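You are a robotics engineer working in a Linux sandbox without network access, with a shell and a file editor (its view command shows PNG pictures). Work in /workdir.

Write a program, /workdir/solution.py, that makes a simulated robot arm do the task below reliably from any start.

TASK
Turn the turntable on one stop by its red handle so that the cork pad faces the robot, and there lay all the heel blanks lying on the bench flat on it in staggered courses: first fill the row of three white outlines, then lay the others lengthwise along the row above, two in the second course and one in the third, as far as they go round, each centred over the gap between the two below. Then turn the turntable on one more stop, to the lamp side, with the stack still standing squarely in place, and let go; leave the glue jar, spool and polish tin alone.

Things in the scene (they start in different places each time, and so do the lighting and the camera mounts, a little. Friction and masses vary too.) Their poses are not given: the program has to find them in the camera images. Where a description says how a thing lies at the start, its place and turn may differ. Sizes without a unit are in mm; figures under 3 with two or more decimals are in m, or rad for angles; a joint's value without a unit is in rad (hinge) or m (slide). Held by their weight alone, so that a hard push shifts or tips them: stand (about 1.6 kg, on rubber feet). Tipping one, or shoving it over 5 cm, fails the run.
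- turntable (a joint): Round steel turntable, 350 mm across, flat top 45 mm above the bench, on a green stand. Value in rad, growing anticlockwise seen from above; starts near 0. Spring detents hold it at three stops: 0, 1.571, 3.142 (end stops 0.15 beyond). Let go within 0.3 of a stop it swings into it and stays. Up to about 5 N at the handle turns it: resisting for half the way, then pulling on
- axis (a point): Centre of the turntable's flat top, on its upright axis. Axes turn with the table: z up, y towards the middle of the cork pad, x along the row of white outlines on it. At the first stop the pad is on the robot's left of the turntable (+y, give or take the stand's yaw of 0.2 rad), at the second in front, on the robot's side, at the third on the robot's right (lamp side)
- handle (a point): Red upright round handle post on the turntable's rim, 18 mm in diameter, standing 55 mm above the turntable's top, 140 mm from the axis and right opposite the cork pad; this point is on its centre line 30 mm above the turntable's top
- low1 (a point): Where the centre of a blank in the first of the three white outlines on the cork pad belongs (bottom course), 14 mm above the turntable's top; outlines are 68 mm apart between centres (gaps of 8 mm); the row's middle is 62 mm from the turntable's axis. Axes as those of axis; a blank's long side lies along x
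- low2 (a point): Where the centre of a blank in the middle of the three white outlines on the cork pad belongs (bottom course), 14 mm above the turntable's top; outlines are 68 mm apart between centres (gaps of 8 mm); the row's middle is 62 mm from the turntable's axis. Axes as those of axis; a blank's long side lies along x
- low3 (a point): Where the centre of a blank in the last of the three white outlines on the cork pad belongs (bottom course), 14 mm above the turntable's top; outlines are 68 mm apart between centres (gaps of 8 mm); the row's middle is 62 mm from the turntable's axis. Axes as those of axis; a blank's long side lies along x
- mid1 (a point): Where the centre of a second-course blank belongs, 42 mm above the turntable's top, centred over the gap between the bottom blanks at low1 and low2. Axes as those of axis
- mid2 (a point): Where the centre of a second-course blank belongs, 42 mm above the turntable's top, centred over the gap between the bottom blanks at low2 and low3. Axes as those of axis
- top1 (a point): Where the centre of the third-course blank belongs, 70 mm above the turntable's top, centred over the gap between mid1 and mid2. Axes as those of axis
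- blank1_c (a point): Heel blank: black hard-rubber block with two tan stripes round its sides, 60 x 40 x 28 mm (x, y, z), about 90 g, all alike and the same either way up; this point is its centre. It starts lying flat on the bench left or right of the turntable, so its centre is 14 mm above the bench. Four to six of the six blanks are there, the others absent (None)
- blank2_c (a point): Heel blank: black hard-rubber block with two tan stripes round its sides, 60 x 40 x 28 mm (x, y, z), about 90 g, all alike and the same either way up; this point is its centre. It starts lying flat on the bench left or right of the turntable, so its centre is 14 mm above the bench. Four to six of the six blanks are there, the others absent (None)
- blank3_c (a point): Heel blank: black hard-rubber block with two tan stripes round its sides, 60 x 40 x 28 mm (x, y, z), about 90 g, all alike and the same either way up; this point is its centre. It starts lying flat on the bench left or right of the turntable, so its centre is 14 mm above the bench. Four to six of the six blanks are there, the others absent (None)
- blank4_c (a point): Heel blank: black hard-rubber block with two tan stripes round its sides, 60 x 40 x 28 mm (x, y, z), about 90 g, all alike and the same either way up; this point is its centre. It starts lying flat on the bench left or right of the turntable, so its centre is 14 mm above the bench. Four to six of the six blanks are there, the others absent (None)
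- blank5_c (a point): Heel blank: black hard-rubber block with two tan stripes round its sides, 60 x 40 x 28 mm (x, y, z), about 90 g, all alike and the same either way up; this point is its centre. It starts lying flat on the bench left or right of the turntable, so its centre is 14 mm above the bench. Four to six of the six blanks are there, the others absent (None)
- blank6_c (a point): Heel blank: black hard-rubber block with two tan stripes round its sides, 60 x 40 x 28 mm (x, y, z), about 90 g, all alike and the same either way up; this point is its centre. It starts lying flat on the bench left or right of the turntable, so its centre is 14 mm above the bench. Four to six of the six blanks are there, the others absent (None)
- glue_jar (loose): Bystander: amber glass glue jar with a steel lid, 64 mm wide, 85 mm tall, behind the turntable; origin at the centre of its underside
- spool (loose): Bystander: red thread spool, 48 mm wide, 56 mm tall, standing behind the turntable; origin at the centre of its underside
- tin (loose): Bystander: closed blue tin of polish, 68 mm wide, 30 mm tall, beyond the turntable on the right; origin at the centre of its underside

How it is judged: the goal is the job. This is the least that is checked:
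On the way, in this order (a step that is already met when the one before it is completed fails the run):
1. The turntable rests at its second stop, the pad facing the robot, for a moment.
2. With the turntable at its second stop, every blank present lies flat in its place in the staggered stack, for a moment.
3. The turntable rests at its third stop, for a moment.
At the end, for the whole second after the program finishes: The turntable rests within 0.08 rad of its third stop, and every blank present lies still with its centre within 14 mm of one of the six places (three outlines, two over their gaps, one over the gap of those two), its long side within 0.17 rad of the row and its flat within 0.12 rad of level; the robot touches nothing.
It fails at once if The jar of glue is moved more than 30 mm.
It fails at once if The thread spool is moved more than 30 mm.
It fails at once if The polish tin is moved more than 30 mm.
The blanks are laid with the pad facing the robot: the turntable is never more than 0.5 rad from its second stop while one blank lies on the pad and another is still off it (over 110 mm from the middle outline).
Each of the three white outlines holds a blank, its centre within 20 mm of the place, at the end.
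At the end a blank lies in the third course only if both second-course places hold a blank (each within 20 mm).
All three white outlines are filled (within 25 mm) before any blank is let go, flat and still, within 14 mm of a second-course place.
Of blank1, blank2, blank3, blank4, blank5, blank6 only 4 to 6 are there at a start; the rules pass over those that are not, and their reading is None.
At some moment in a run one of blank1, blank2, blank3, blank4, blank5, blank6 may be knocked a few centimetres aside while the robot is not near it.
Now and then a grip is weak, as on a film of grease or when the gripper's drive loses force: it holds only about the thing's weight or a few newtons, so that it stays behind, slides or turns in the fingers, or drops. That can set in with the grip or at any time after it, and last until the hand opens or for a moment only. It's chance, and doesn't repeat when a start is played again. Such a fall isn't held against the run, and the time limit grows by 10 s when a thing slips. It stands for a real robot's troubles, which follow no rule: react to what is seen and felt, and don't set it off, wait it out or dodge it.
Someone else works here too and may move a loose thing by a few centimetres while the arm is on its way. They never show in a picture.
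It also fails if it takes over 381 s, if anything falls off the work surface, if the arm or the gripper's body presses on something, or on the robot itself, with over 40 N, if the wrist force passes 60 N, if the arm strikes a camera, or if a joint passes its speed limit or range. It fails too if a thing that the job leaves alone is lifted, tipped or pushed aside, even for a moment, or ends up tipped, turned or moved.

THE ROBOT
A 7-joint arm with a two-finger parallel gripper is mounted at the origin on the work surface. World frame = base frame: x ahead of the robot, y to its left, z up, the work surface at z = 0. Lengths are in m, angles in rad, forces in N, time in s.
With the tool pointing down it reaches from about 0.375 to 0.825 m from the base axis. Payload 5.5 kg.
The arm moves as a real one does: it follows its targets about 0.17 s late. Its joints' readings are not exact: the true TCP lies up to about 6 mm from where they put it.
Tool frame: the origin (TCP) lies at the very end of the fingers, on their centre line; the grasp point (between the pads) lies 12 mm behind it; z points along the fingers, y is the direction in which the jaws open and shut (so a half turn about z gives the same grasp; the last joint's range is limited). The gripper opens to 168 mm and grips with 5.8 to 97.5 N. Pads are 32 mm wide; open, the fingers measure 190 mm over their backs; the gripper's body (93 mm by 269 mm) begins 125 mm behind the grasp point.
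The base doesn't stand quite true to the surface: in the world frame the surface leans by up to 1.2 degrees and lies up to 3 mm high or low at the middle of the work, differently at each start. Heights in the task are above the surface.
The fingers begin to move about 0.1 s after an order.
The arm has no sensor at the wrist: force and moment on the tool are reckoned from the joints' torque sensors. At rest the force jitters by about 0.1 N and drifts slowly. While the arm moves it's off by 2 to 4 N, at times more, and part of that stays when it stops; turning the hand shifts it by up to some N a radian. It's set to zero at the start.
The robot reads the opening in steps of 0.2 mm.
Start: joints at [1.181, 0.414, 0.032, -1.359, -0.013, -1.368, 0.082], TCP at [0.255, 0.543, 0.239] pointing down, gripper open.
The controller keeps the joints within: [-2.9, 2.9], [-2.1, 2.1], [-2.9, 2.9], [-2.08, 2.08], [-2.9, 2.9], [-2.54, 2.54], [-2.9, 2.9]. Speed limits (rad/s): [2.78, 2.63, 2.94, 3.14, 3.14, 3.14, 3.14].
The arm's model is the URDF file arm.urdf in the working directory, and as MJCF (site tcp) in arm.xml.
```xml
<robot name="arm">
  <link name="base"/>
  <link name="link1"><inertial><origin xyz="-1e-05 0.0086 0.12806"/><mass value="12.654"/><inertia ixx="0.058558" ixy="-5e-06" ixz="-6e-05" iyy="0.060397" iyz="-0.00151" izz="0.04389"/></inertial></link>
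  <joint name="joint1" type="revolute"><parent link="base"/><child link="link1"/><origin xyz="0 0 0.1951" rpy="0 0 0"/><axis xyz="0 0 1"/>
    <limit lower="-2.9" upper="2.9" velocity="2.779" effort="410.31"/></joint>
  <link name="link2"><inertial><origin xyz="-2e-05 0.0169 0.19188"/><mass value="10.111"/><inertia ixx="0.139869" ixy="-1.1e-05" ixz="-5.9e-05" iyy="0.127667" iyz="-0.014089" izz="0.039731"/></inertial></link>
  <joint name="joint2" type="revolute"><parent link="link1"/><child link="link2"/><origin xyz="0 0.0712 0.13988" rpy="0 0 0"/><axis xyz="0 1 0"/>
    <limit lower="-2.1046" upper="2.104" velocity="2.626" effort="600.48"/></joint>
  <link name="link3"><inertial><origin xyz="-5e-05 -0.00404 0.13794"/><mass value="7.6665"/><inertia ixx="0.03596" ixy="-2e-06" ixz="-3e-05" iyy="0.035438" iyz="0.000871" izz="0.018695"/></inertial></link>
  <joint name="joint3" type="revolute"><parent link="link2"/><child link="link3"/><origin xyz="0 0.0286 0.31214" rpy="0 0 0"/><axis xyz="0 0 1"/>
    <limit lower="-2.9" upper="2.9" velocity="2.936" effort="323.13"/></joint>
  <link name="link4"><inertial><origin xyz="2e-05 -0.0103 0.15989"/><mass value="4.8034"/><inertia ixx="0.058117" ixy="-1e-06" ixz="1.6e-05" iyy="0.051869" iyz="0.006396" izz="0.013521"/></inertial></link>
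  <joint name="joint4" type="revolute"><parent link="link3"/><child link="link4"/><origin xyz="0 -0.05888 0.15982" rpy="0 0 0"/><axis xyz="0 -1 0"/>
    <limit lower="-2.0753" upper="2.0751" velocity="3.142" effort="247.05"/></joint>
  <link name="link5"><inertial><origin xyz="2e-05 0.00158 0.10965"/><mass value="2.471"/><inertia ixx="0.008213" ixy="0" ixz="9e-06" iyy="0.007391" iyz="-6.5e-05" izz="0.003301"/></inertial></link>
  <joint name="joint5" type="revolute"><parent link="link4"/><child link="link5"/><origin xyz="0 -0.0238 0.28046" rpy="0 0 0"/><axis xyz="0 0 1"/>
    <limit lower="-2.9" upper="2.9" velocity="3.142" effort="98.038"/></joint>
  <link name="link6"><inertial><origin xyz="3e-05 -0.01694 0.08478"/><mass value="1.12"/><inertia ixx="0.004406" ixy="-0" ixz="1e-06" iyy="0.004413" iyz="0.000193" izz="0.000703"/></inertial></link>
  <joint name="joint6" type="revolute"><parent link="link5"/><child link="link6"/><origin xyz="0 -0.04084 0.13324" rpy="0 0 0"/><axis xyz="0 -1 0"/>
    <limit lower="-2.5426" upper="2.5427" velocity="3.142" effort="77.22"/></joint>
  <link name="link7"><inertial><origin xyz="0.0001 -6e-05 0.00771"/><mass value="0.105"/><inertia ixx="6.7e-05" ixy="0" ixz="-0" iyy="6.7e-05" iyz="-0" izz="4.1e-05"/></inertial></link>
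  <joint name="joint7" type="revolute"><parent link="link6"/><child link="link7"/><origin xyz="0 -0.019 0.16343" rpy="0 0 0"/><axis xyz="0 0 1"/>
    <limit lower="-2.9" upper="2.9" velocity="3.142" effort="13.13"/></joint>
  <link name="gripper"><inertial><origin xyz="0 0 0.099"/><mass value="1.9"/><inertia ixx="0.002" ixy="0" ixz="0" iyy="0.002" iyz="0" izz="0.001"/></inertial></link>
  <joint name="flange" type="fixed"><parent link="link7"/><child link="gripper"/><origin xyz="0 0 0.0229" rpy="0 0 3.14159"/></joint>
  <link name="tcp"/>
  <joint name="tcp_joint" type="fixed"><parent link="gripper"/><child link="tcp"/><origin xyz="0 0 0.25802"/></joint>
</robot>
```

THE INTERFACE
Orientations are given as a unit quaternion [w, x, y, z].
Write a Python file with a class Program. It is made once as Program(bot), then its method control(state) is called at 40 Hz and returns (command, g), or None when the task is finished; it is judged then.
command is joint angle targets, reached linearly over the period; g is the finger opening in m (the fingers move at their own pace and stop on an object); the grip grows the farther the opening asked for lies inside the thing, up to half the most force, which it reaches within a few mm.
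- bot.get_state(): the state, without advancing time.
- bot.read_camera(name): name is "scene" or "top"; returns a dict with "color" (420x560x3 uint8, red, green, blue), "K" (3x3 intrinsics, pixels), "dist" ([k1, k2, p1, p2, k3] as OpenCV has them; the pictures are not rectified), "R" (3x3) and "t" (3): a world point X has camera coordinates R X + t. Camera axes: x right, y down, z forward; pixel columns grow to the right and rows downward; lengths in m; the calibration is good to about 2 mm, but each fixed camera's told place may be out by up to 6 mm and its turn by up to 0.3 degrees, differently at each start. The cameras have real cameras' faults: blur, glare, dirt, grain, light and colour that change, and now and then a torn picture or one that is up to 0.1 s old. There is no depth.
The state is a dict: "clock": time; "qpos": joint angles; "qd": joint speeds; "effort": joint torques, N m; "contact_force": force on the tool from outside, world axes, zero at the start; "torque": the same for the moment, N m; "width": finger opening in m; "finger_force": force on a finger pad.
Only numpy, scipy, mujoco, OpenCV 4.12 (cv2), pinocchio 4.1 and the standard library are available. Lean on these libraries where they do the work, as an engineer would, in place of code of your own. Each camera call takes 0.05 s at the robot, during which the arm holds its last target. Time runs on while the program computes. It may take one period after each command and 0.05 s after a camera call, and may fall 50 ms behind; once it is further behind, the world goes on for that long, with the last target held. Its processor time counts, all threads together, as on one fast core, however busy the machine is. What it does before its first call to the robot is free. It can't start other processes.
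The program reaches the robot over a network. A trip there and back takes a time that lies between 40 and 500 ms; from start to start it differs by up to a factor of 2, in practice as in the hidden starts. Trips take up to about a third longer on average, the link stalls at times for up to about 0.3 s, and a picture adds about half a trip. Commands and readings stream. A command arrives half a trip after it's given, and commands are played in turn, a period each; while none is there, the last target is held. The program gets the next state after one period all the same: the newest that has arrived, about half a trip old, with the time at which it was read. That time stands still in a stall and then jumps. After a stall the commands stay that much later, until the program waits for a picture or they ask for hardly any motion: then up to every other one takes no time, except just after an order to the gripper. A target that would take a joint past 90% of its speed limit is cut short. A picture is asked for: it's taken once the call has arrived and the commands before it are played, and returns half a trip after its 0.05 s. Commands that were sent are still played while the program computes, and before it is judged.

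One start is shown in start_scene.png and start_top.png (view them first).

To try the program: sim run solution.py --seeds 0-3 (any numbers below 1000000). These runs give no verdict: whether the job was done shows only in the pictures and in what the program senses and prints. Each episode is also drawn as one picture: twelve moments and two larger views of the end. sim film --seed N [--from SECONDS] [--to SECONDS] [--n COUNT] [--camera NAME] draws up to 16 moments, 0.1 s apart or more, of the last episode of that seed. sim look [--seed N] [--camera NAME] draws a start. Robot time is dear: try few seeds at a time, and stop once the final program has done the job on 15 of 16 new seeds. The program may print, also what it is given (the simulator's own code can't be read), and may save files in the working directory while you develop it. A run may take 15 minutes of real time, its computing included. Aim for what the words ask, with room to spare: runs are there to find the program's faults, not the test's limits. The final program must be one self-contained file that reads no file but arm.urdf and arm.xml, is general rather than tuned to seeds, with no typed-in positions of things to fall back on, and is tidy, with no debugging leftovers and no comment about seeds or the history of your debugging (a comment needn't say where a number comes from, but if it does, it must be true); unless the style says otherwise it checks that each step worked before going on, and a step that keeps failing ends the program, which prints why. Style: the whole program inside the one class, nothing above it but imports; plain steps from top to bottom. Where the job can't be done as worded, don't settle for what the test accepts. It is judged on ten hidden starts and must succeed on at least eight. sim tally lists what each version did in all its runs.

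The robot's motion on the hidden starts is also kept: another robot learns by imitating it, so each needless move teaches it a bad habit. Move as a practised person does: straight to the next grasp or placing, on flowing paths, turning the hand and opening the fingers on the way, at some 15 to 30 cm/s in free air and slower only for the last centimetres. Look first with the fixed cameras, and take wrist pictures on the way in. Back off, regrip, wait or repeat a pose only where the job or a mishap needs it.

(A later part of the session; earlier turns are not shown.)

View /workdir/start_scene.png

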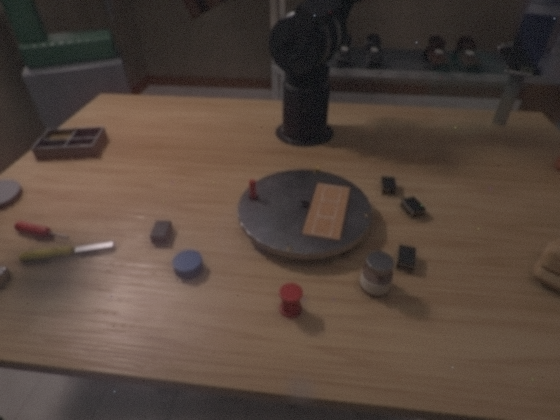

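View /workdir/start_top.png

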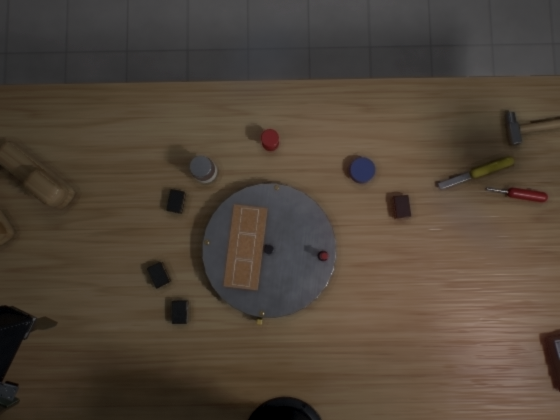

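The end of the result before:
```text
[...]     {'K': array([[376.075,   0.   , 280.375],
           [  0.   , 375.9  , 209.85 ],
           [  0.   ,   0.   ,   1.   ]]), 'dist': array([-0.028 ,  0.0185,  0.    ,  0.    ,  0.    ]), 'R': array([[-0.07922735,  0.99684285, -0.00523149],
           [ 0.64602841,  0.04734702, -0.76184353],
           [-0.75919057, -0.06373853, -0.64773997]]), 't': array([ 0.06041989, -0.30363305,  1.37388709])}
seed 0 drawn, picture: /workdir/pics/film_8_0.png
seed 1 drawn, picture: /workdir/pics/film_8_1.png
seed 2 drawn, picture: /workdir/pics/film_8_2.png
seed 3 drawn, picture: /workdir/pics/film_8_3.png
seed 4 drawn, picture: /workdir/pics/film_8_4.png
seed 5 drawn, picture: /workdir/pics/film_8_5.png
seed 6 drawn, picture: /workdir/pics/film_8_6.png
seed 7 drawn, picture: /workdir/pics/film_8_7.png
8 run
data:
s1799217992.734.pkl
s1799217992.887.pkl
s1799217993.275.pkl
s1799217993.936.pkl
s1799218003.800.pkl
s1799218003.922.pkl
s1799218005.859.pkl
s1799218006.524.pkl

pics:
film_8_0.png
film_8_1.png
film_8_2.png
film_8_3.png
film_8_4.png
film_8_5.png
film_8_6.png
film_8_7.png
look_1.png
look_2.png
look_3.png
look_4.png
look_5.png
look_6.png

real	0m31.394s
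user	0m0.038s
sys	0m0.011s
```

```bash
cd /workdir; cat > vw.py <<'E'
import pickle,glob,cv2,numpy as np
fs=sorted(glob.glob('data/s*.pkl'))
def ortho(c,img,z,x0=0.25,x1=0.95,y0=-0.5,y1=0.5,r=0.001):
    xs=np.arange(x1,x0,-r); ys=np.arange(y1,y0,-r)
    X,Y=np.meshgrid(xs,ys,indexing='ij'); P=np.stack([X,Y,0*X+z],-1).reshape(-1,3)
    uv=cv2.projectPoints(P,cv2.Rodrigues(c['R'])[0],c['t'],c['K'],c['dist'])[0].reshape(*X.shape,2).astype('f')
    return cv2.remap(img,uv[...,0],uv[...,1],cv2.INTER_CUBIC)
if __name__=='__main__':
  for cam in ['top','scene']:
    o=[]
    for f in fs:
        d=pickle.load(open(f,'rb'))[cam]
        im=d[0]['color'].astype('f')
        o.append(np.clip(ortho(d[0],im,0.03)*1.8,0,255).astype('uint8')[...,::-1])
    for k in range(2): cv2.imwrite(f'{cam}{k}.png',np.vstack([np.hstack(o[4*k:4*k+2]),np.hstack(o[4*k+2:4*k+4])]))
E
python vw.py
```

View /workdir/top0.png

View /workdir/top1.png

View /workdir/scene0.png

View /workdir/pics/film_8_0.png

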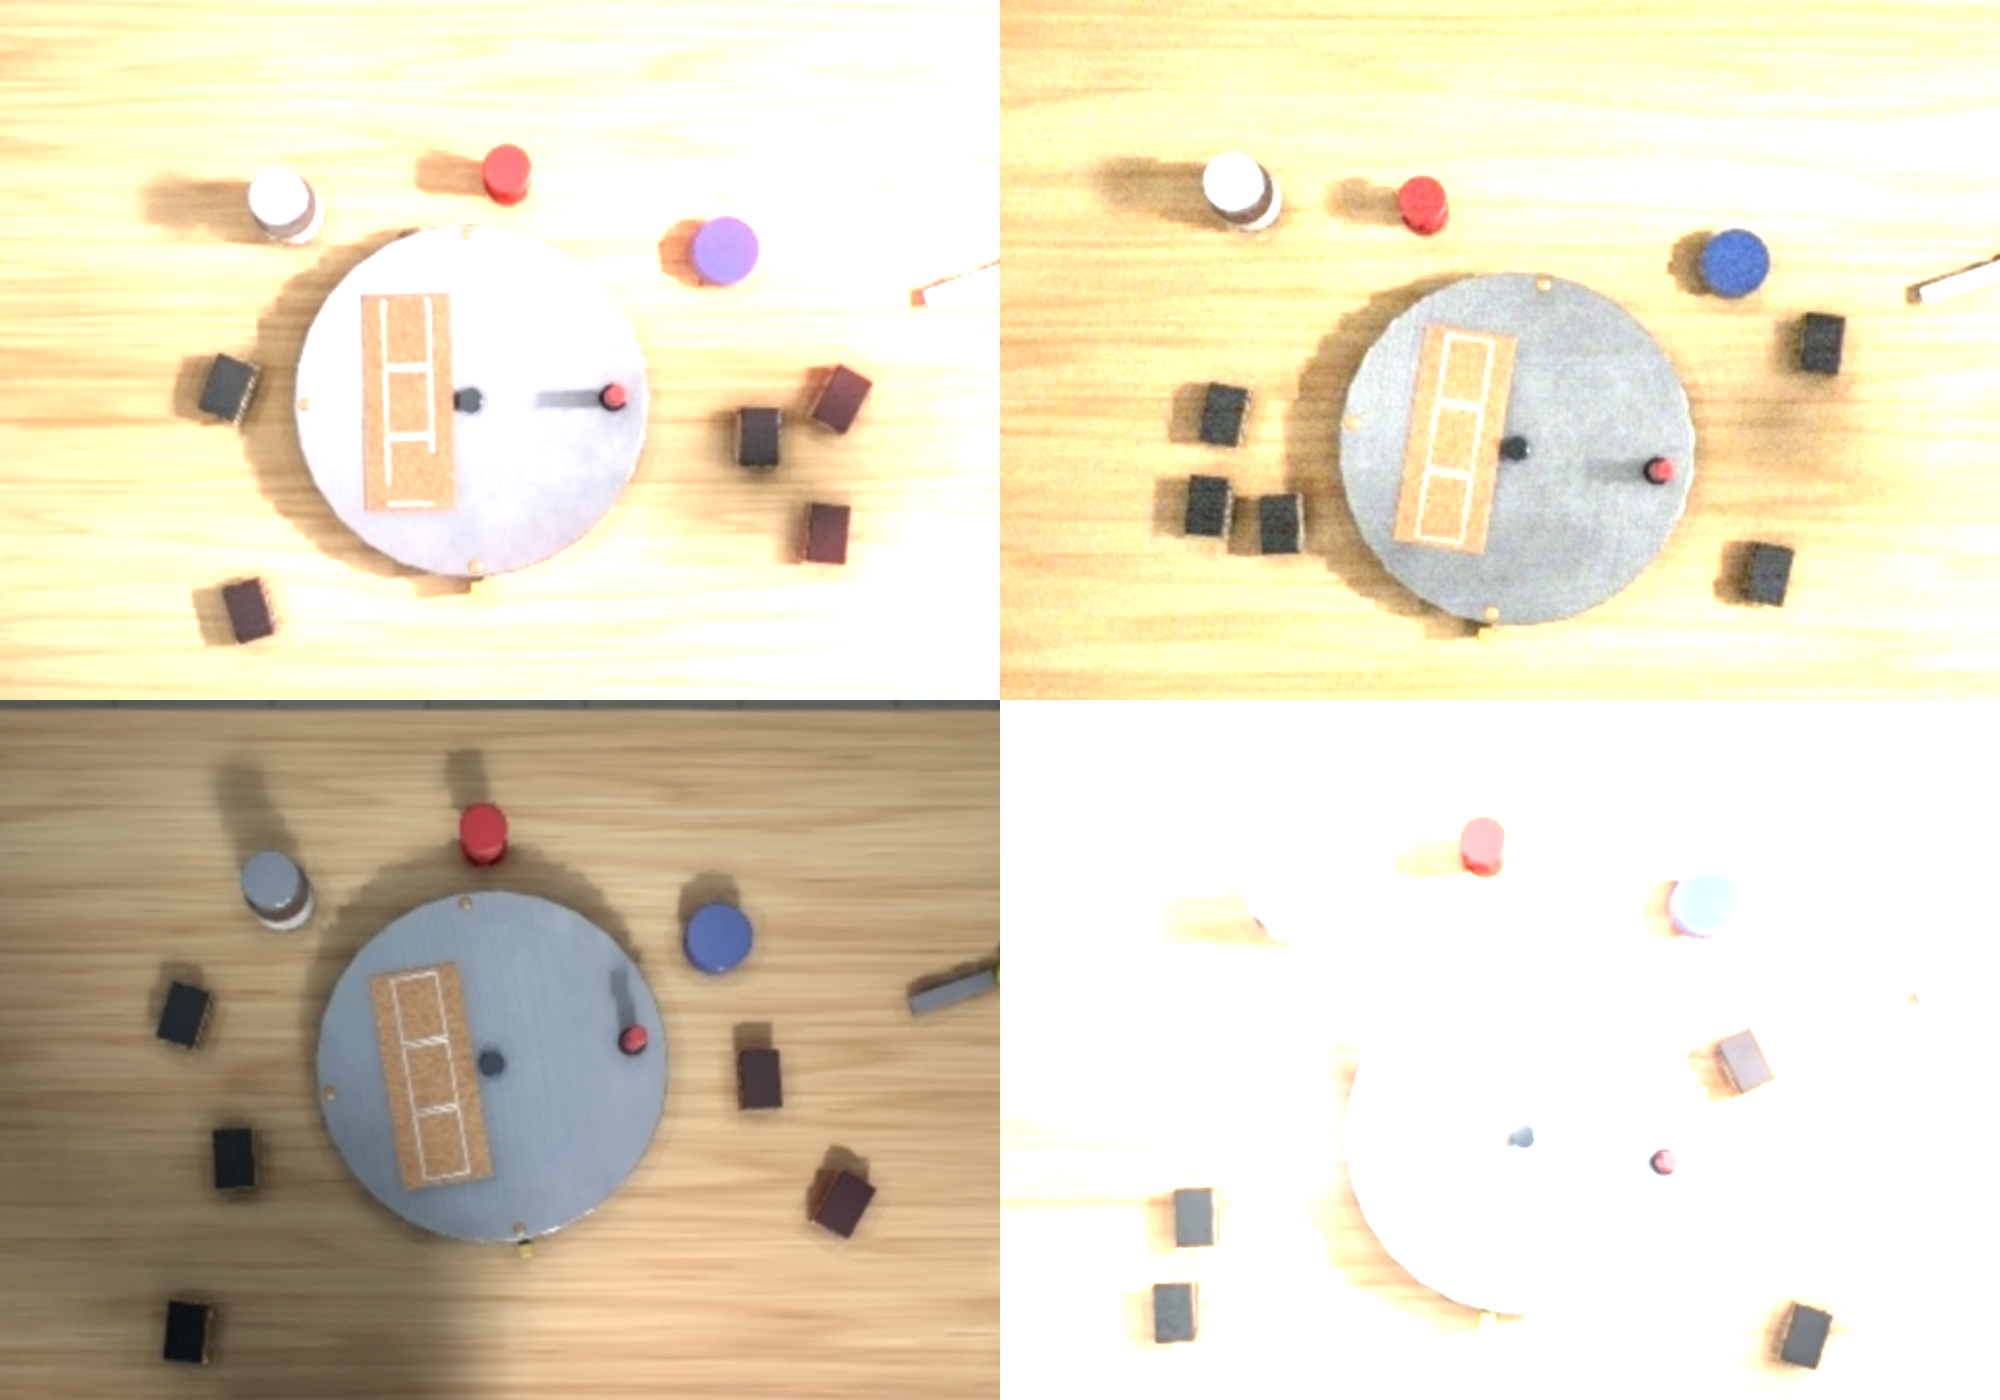

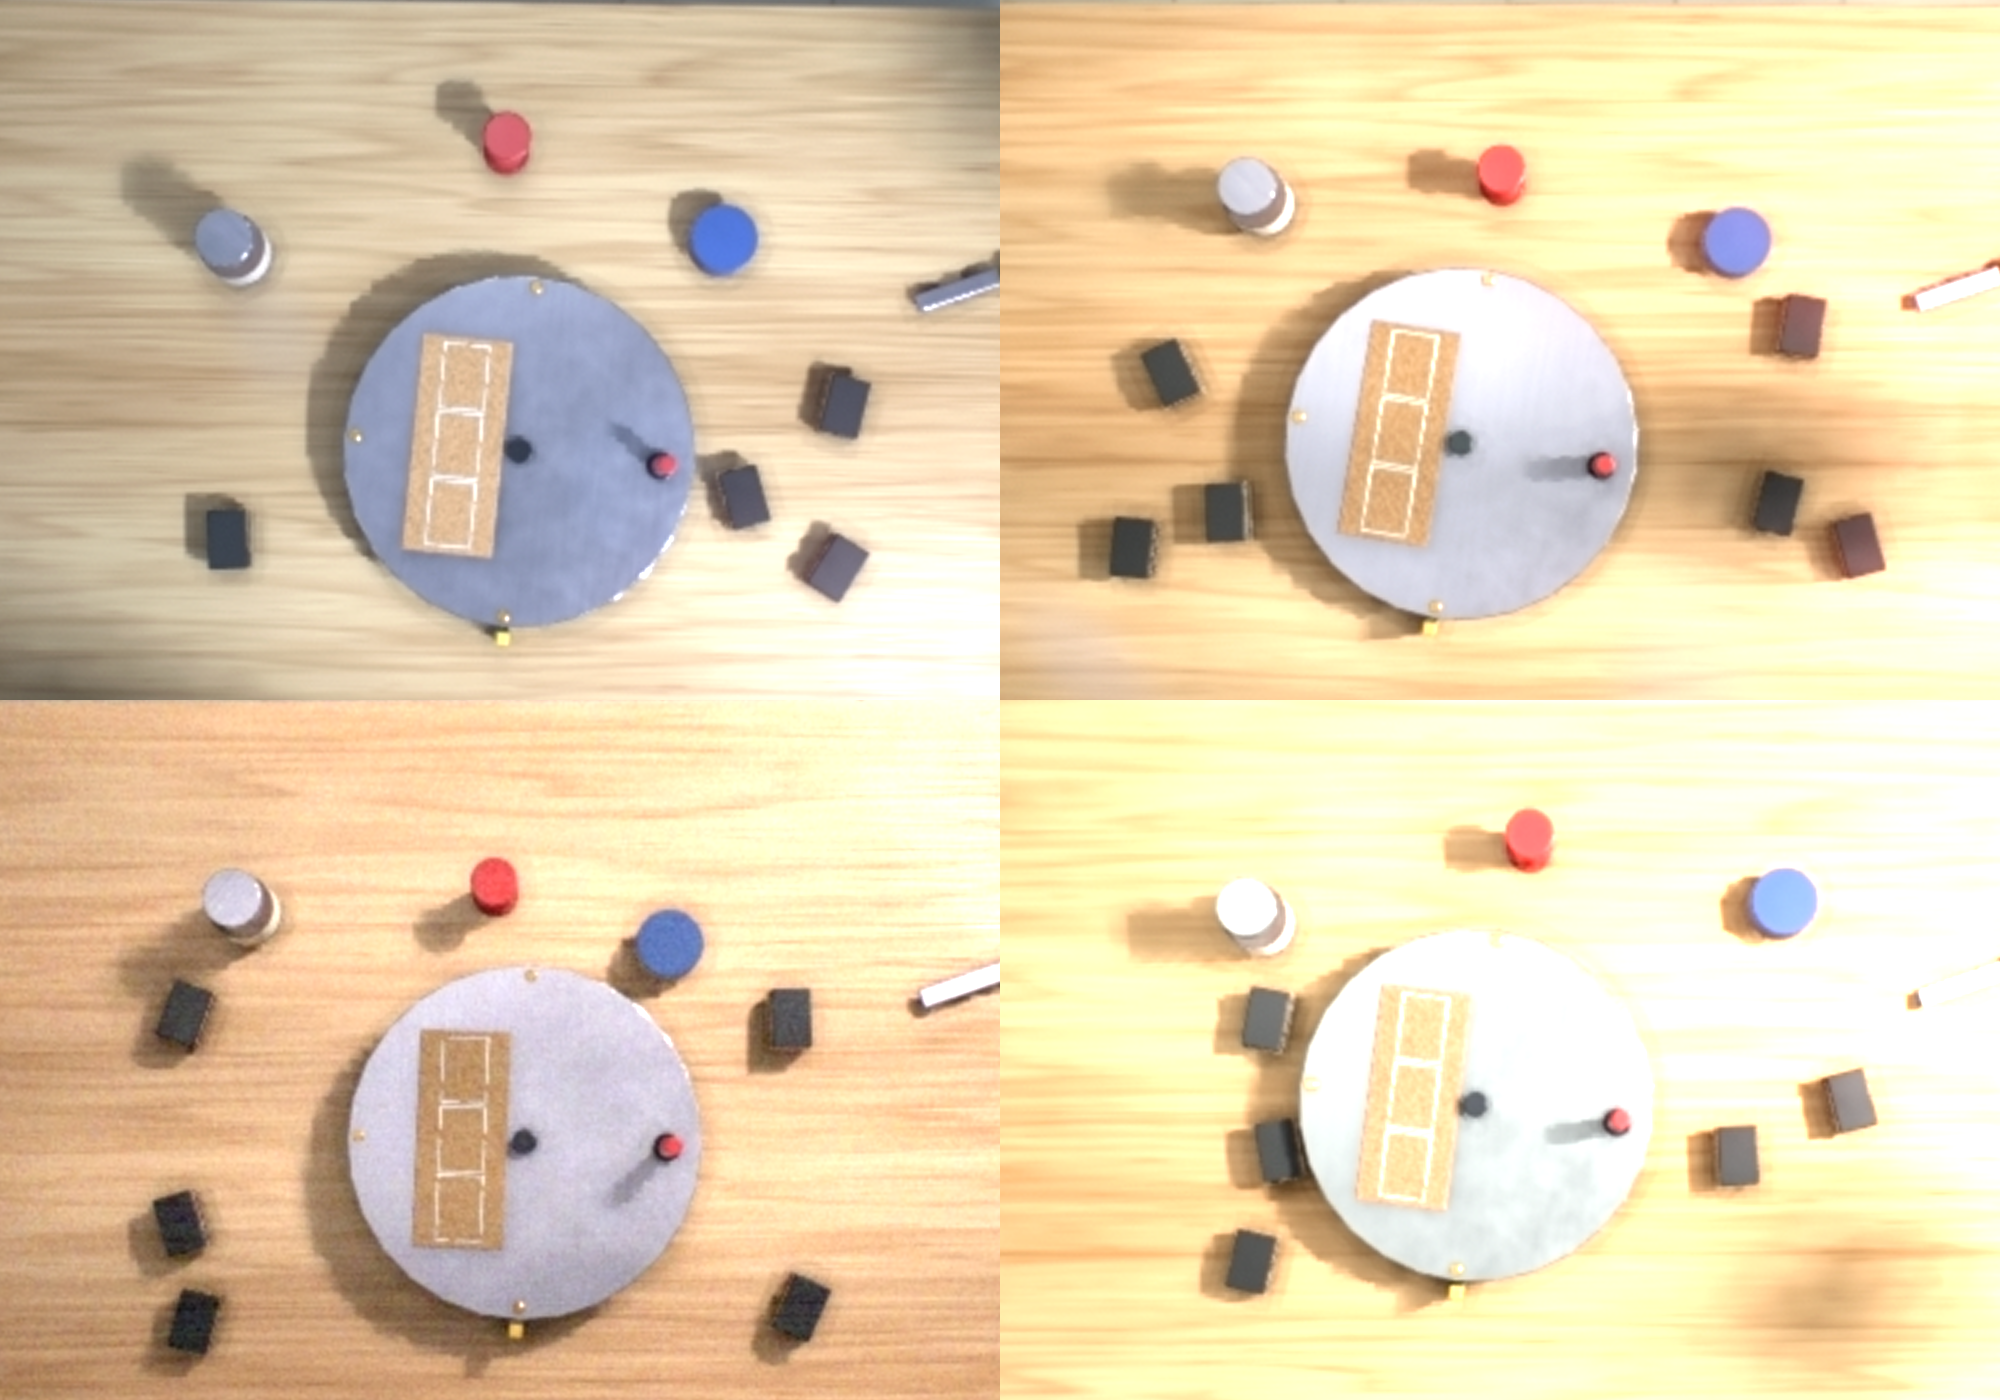

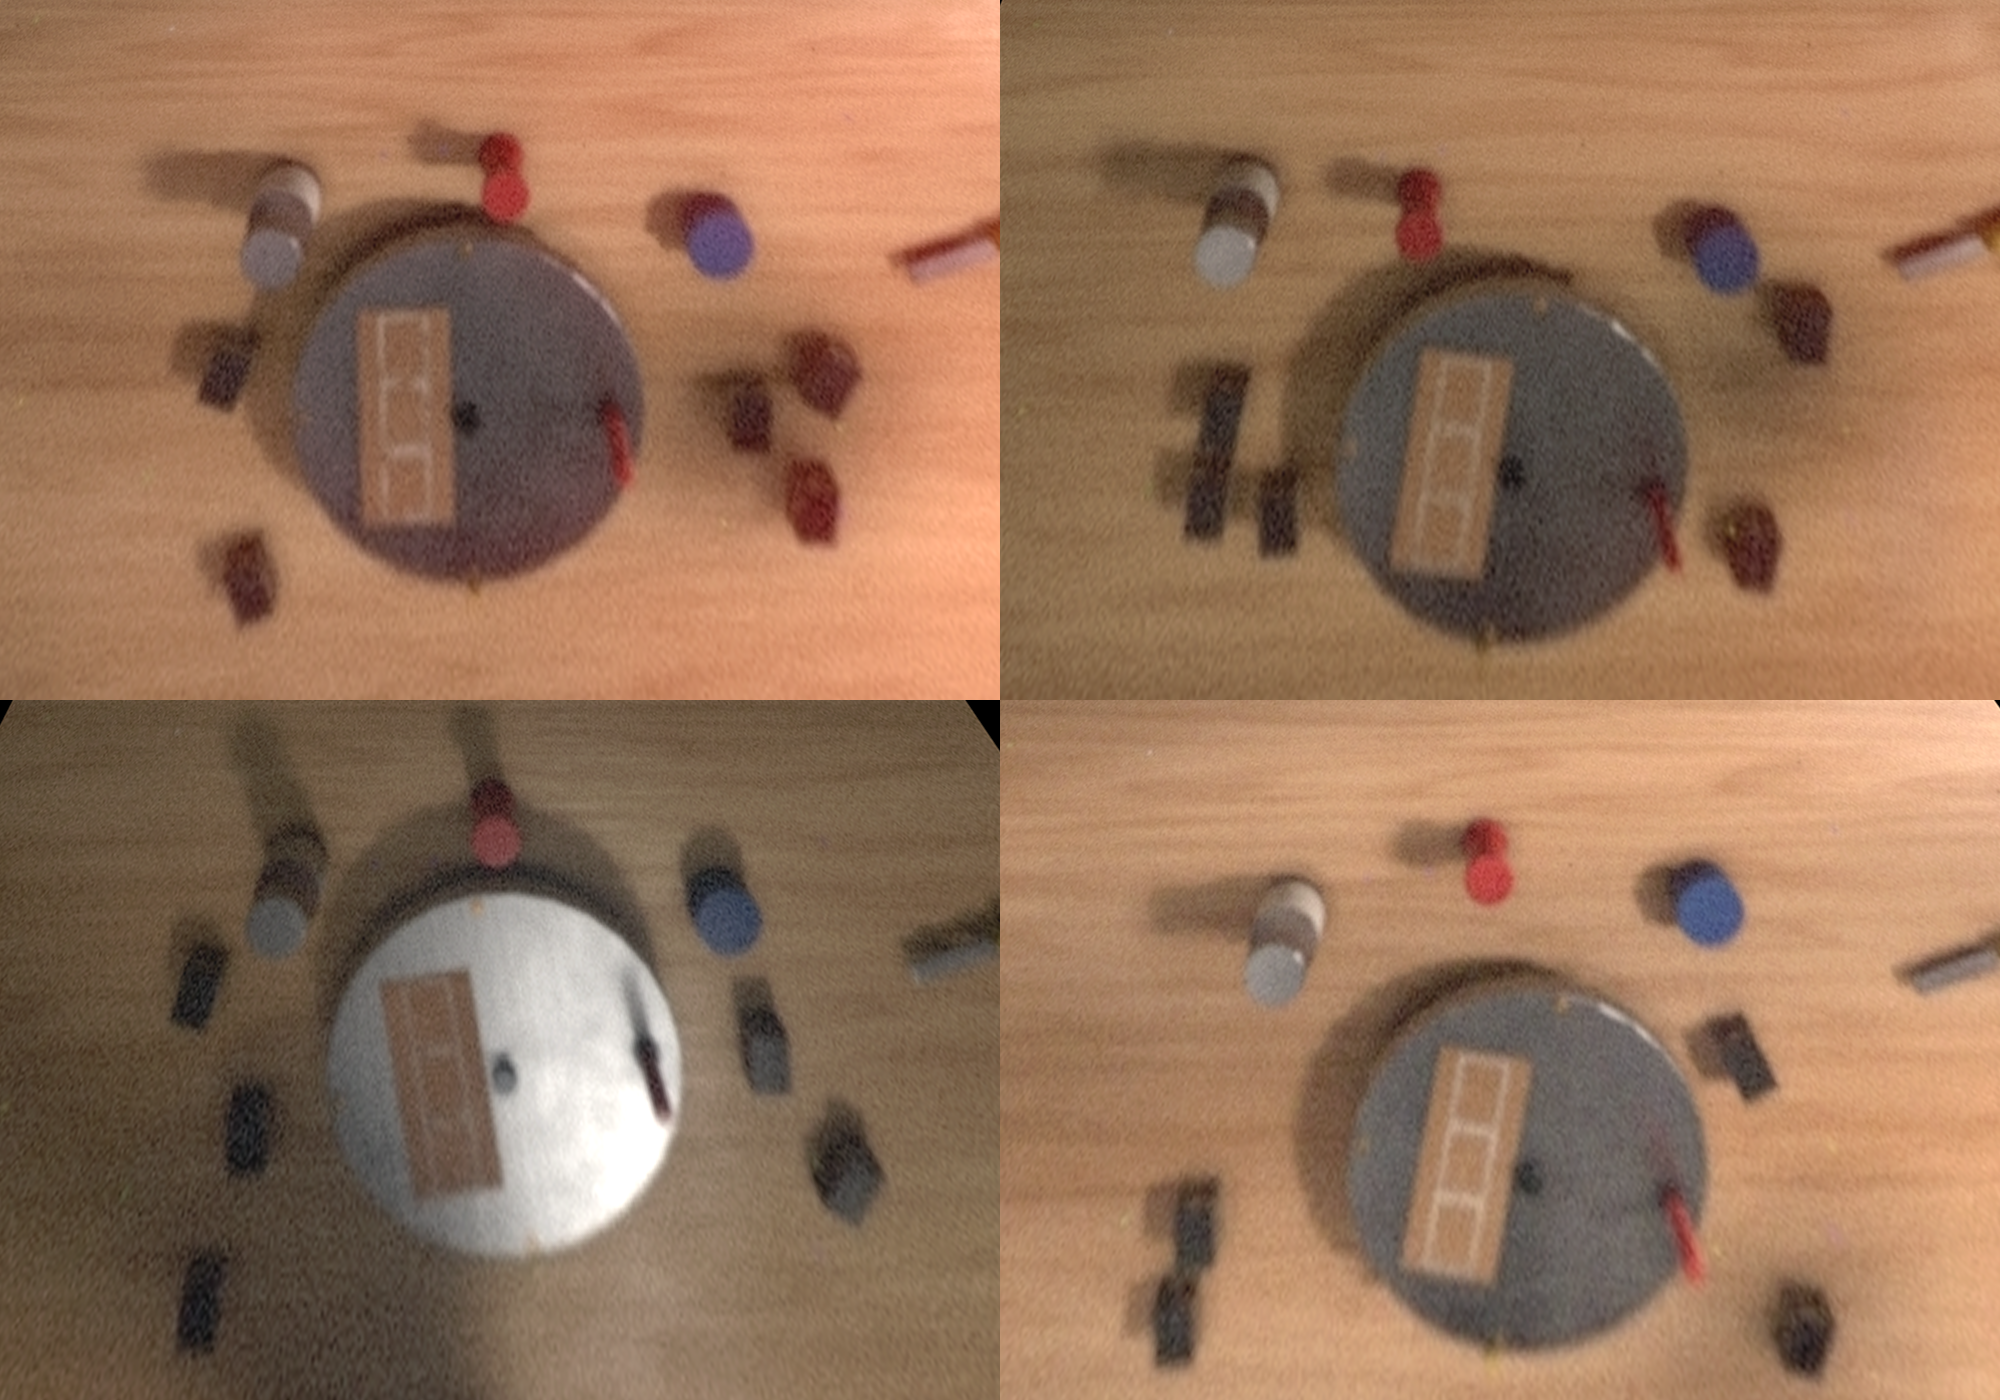

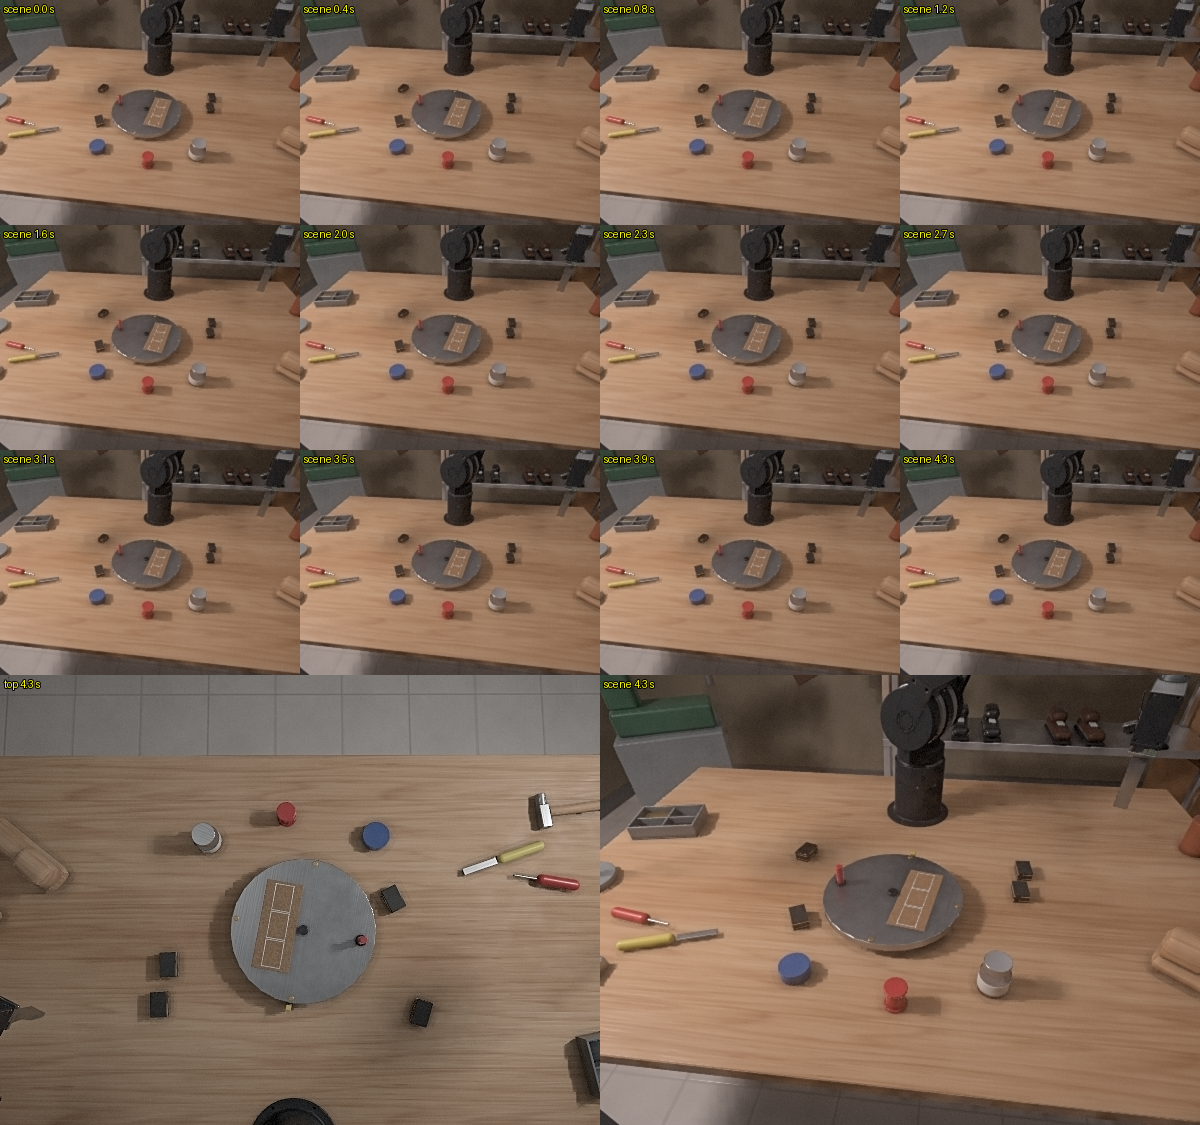

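```bash
cd /workdir; cat > vw2.py <<'E'
from vw import *
o=[]
for f in fs:
    d=pickle.load(open(f,'rb'))
    print([np.round(x['color'][150:330,150:400].mean((0,1))) for x in d['top']], np.round(-d['top'][0]['R'].T@d['top'][0]['t'],3),np.round(-d['scene'][0]['R'].T@d['scene'][0]['t'],3))
    o.append(d['top'][0]['color'][...,::-1])
o.append(o[0]*0)
cv2.imwrite('a.png',np.vstack([np.hstack(o[i:i+3]) for i in (0,3,6)]))
d=pickle.load(open(fs[3],'rb'))['top']
cv2.imwrite('b.png',np.vstack([cv2.resize(d[0]['color'][170:350,120:450,::-1],None,fx=5,fy=5,interpolation=cv2.INTER_NEAREST),cv2.resize(pickle.load(open(fs[7],'rb'))['top'][0]['color'][170:350,120:450,::-1],None,fx=5,fy=5,interpolation=cv2.INTER_NEAREST)]))
E
python vw2.py
```

View /workdir/a.png

View /workdir/b.png

```text
[array([168., 143., 122.]), array([167., 143., 122.]), array([168., 143., 122.]), array([173., 148., 126.])] [ 0.444 -0.009  1.253] [1.263 0.055 0.687]
[array([148., 129., 103.]), array([72., 61., 47.]), array([95., 82., 64.]), array([95., 82., 64.])] [ 0.45  -0.003  1.258] [1.274 0.066 0.676]
[array([88., 80., 69.]), array([88., 80., 69.]), array([88., 80., 69.]), array([88., 80., 69.])] [ 4.640e-01 -1.000e-03  1.254e+00] [1.272 0.045 0.64 ]
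[array([224., 211., 190.]), array([172., 154., 136.]), array([172., 154., 136.]), array([172., 154., 136.])] [ 0.462 -0.026  1.233] [1.258 0.06  0.691]
[array([111., 104.,  98.]), array([132., 124., 117.]), array([120., 113., 106.]), array([139., 131., 124.])] [ 0.456 -0.013  1.241] [1.264 0.043 0.675]
[array([135., 115.,  97.]), array([109.,  93.,  77.]), array([156., 134., 112.]), array([130., 111.,  93.])] [ 0.461 -0.01   1.258] [1.281 0.086 0.67 ]
[array([119., 100.,  87.]), array([107.,  90.,  77.]), array([107.,  90.,  77.]), array([107.,  90.,  77.])] [ 0.5   -0.021  1.248] [1.269 0.058 0.674]
[array([161., 139., 112.]), array([99., 84., 66.]), array([161., 139., 112.]), array([161., 139., 112.])] [ 0.431 -0.031  1.235] [1.244 0.042 0.659]
```

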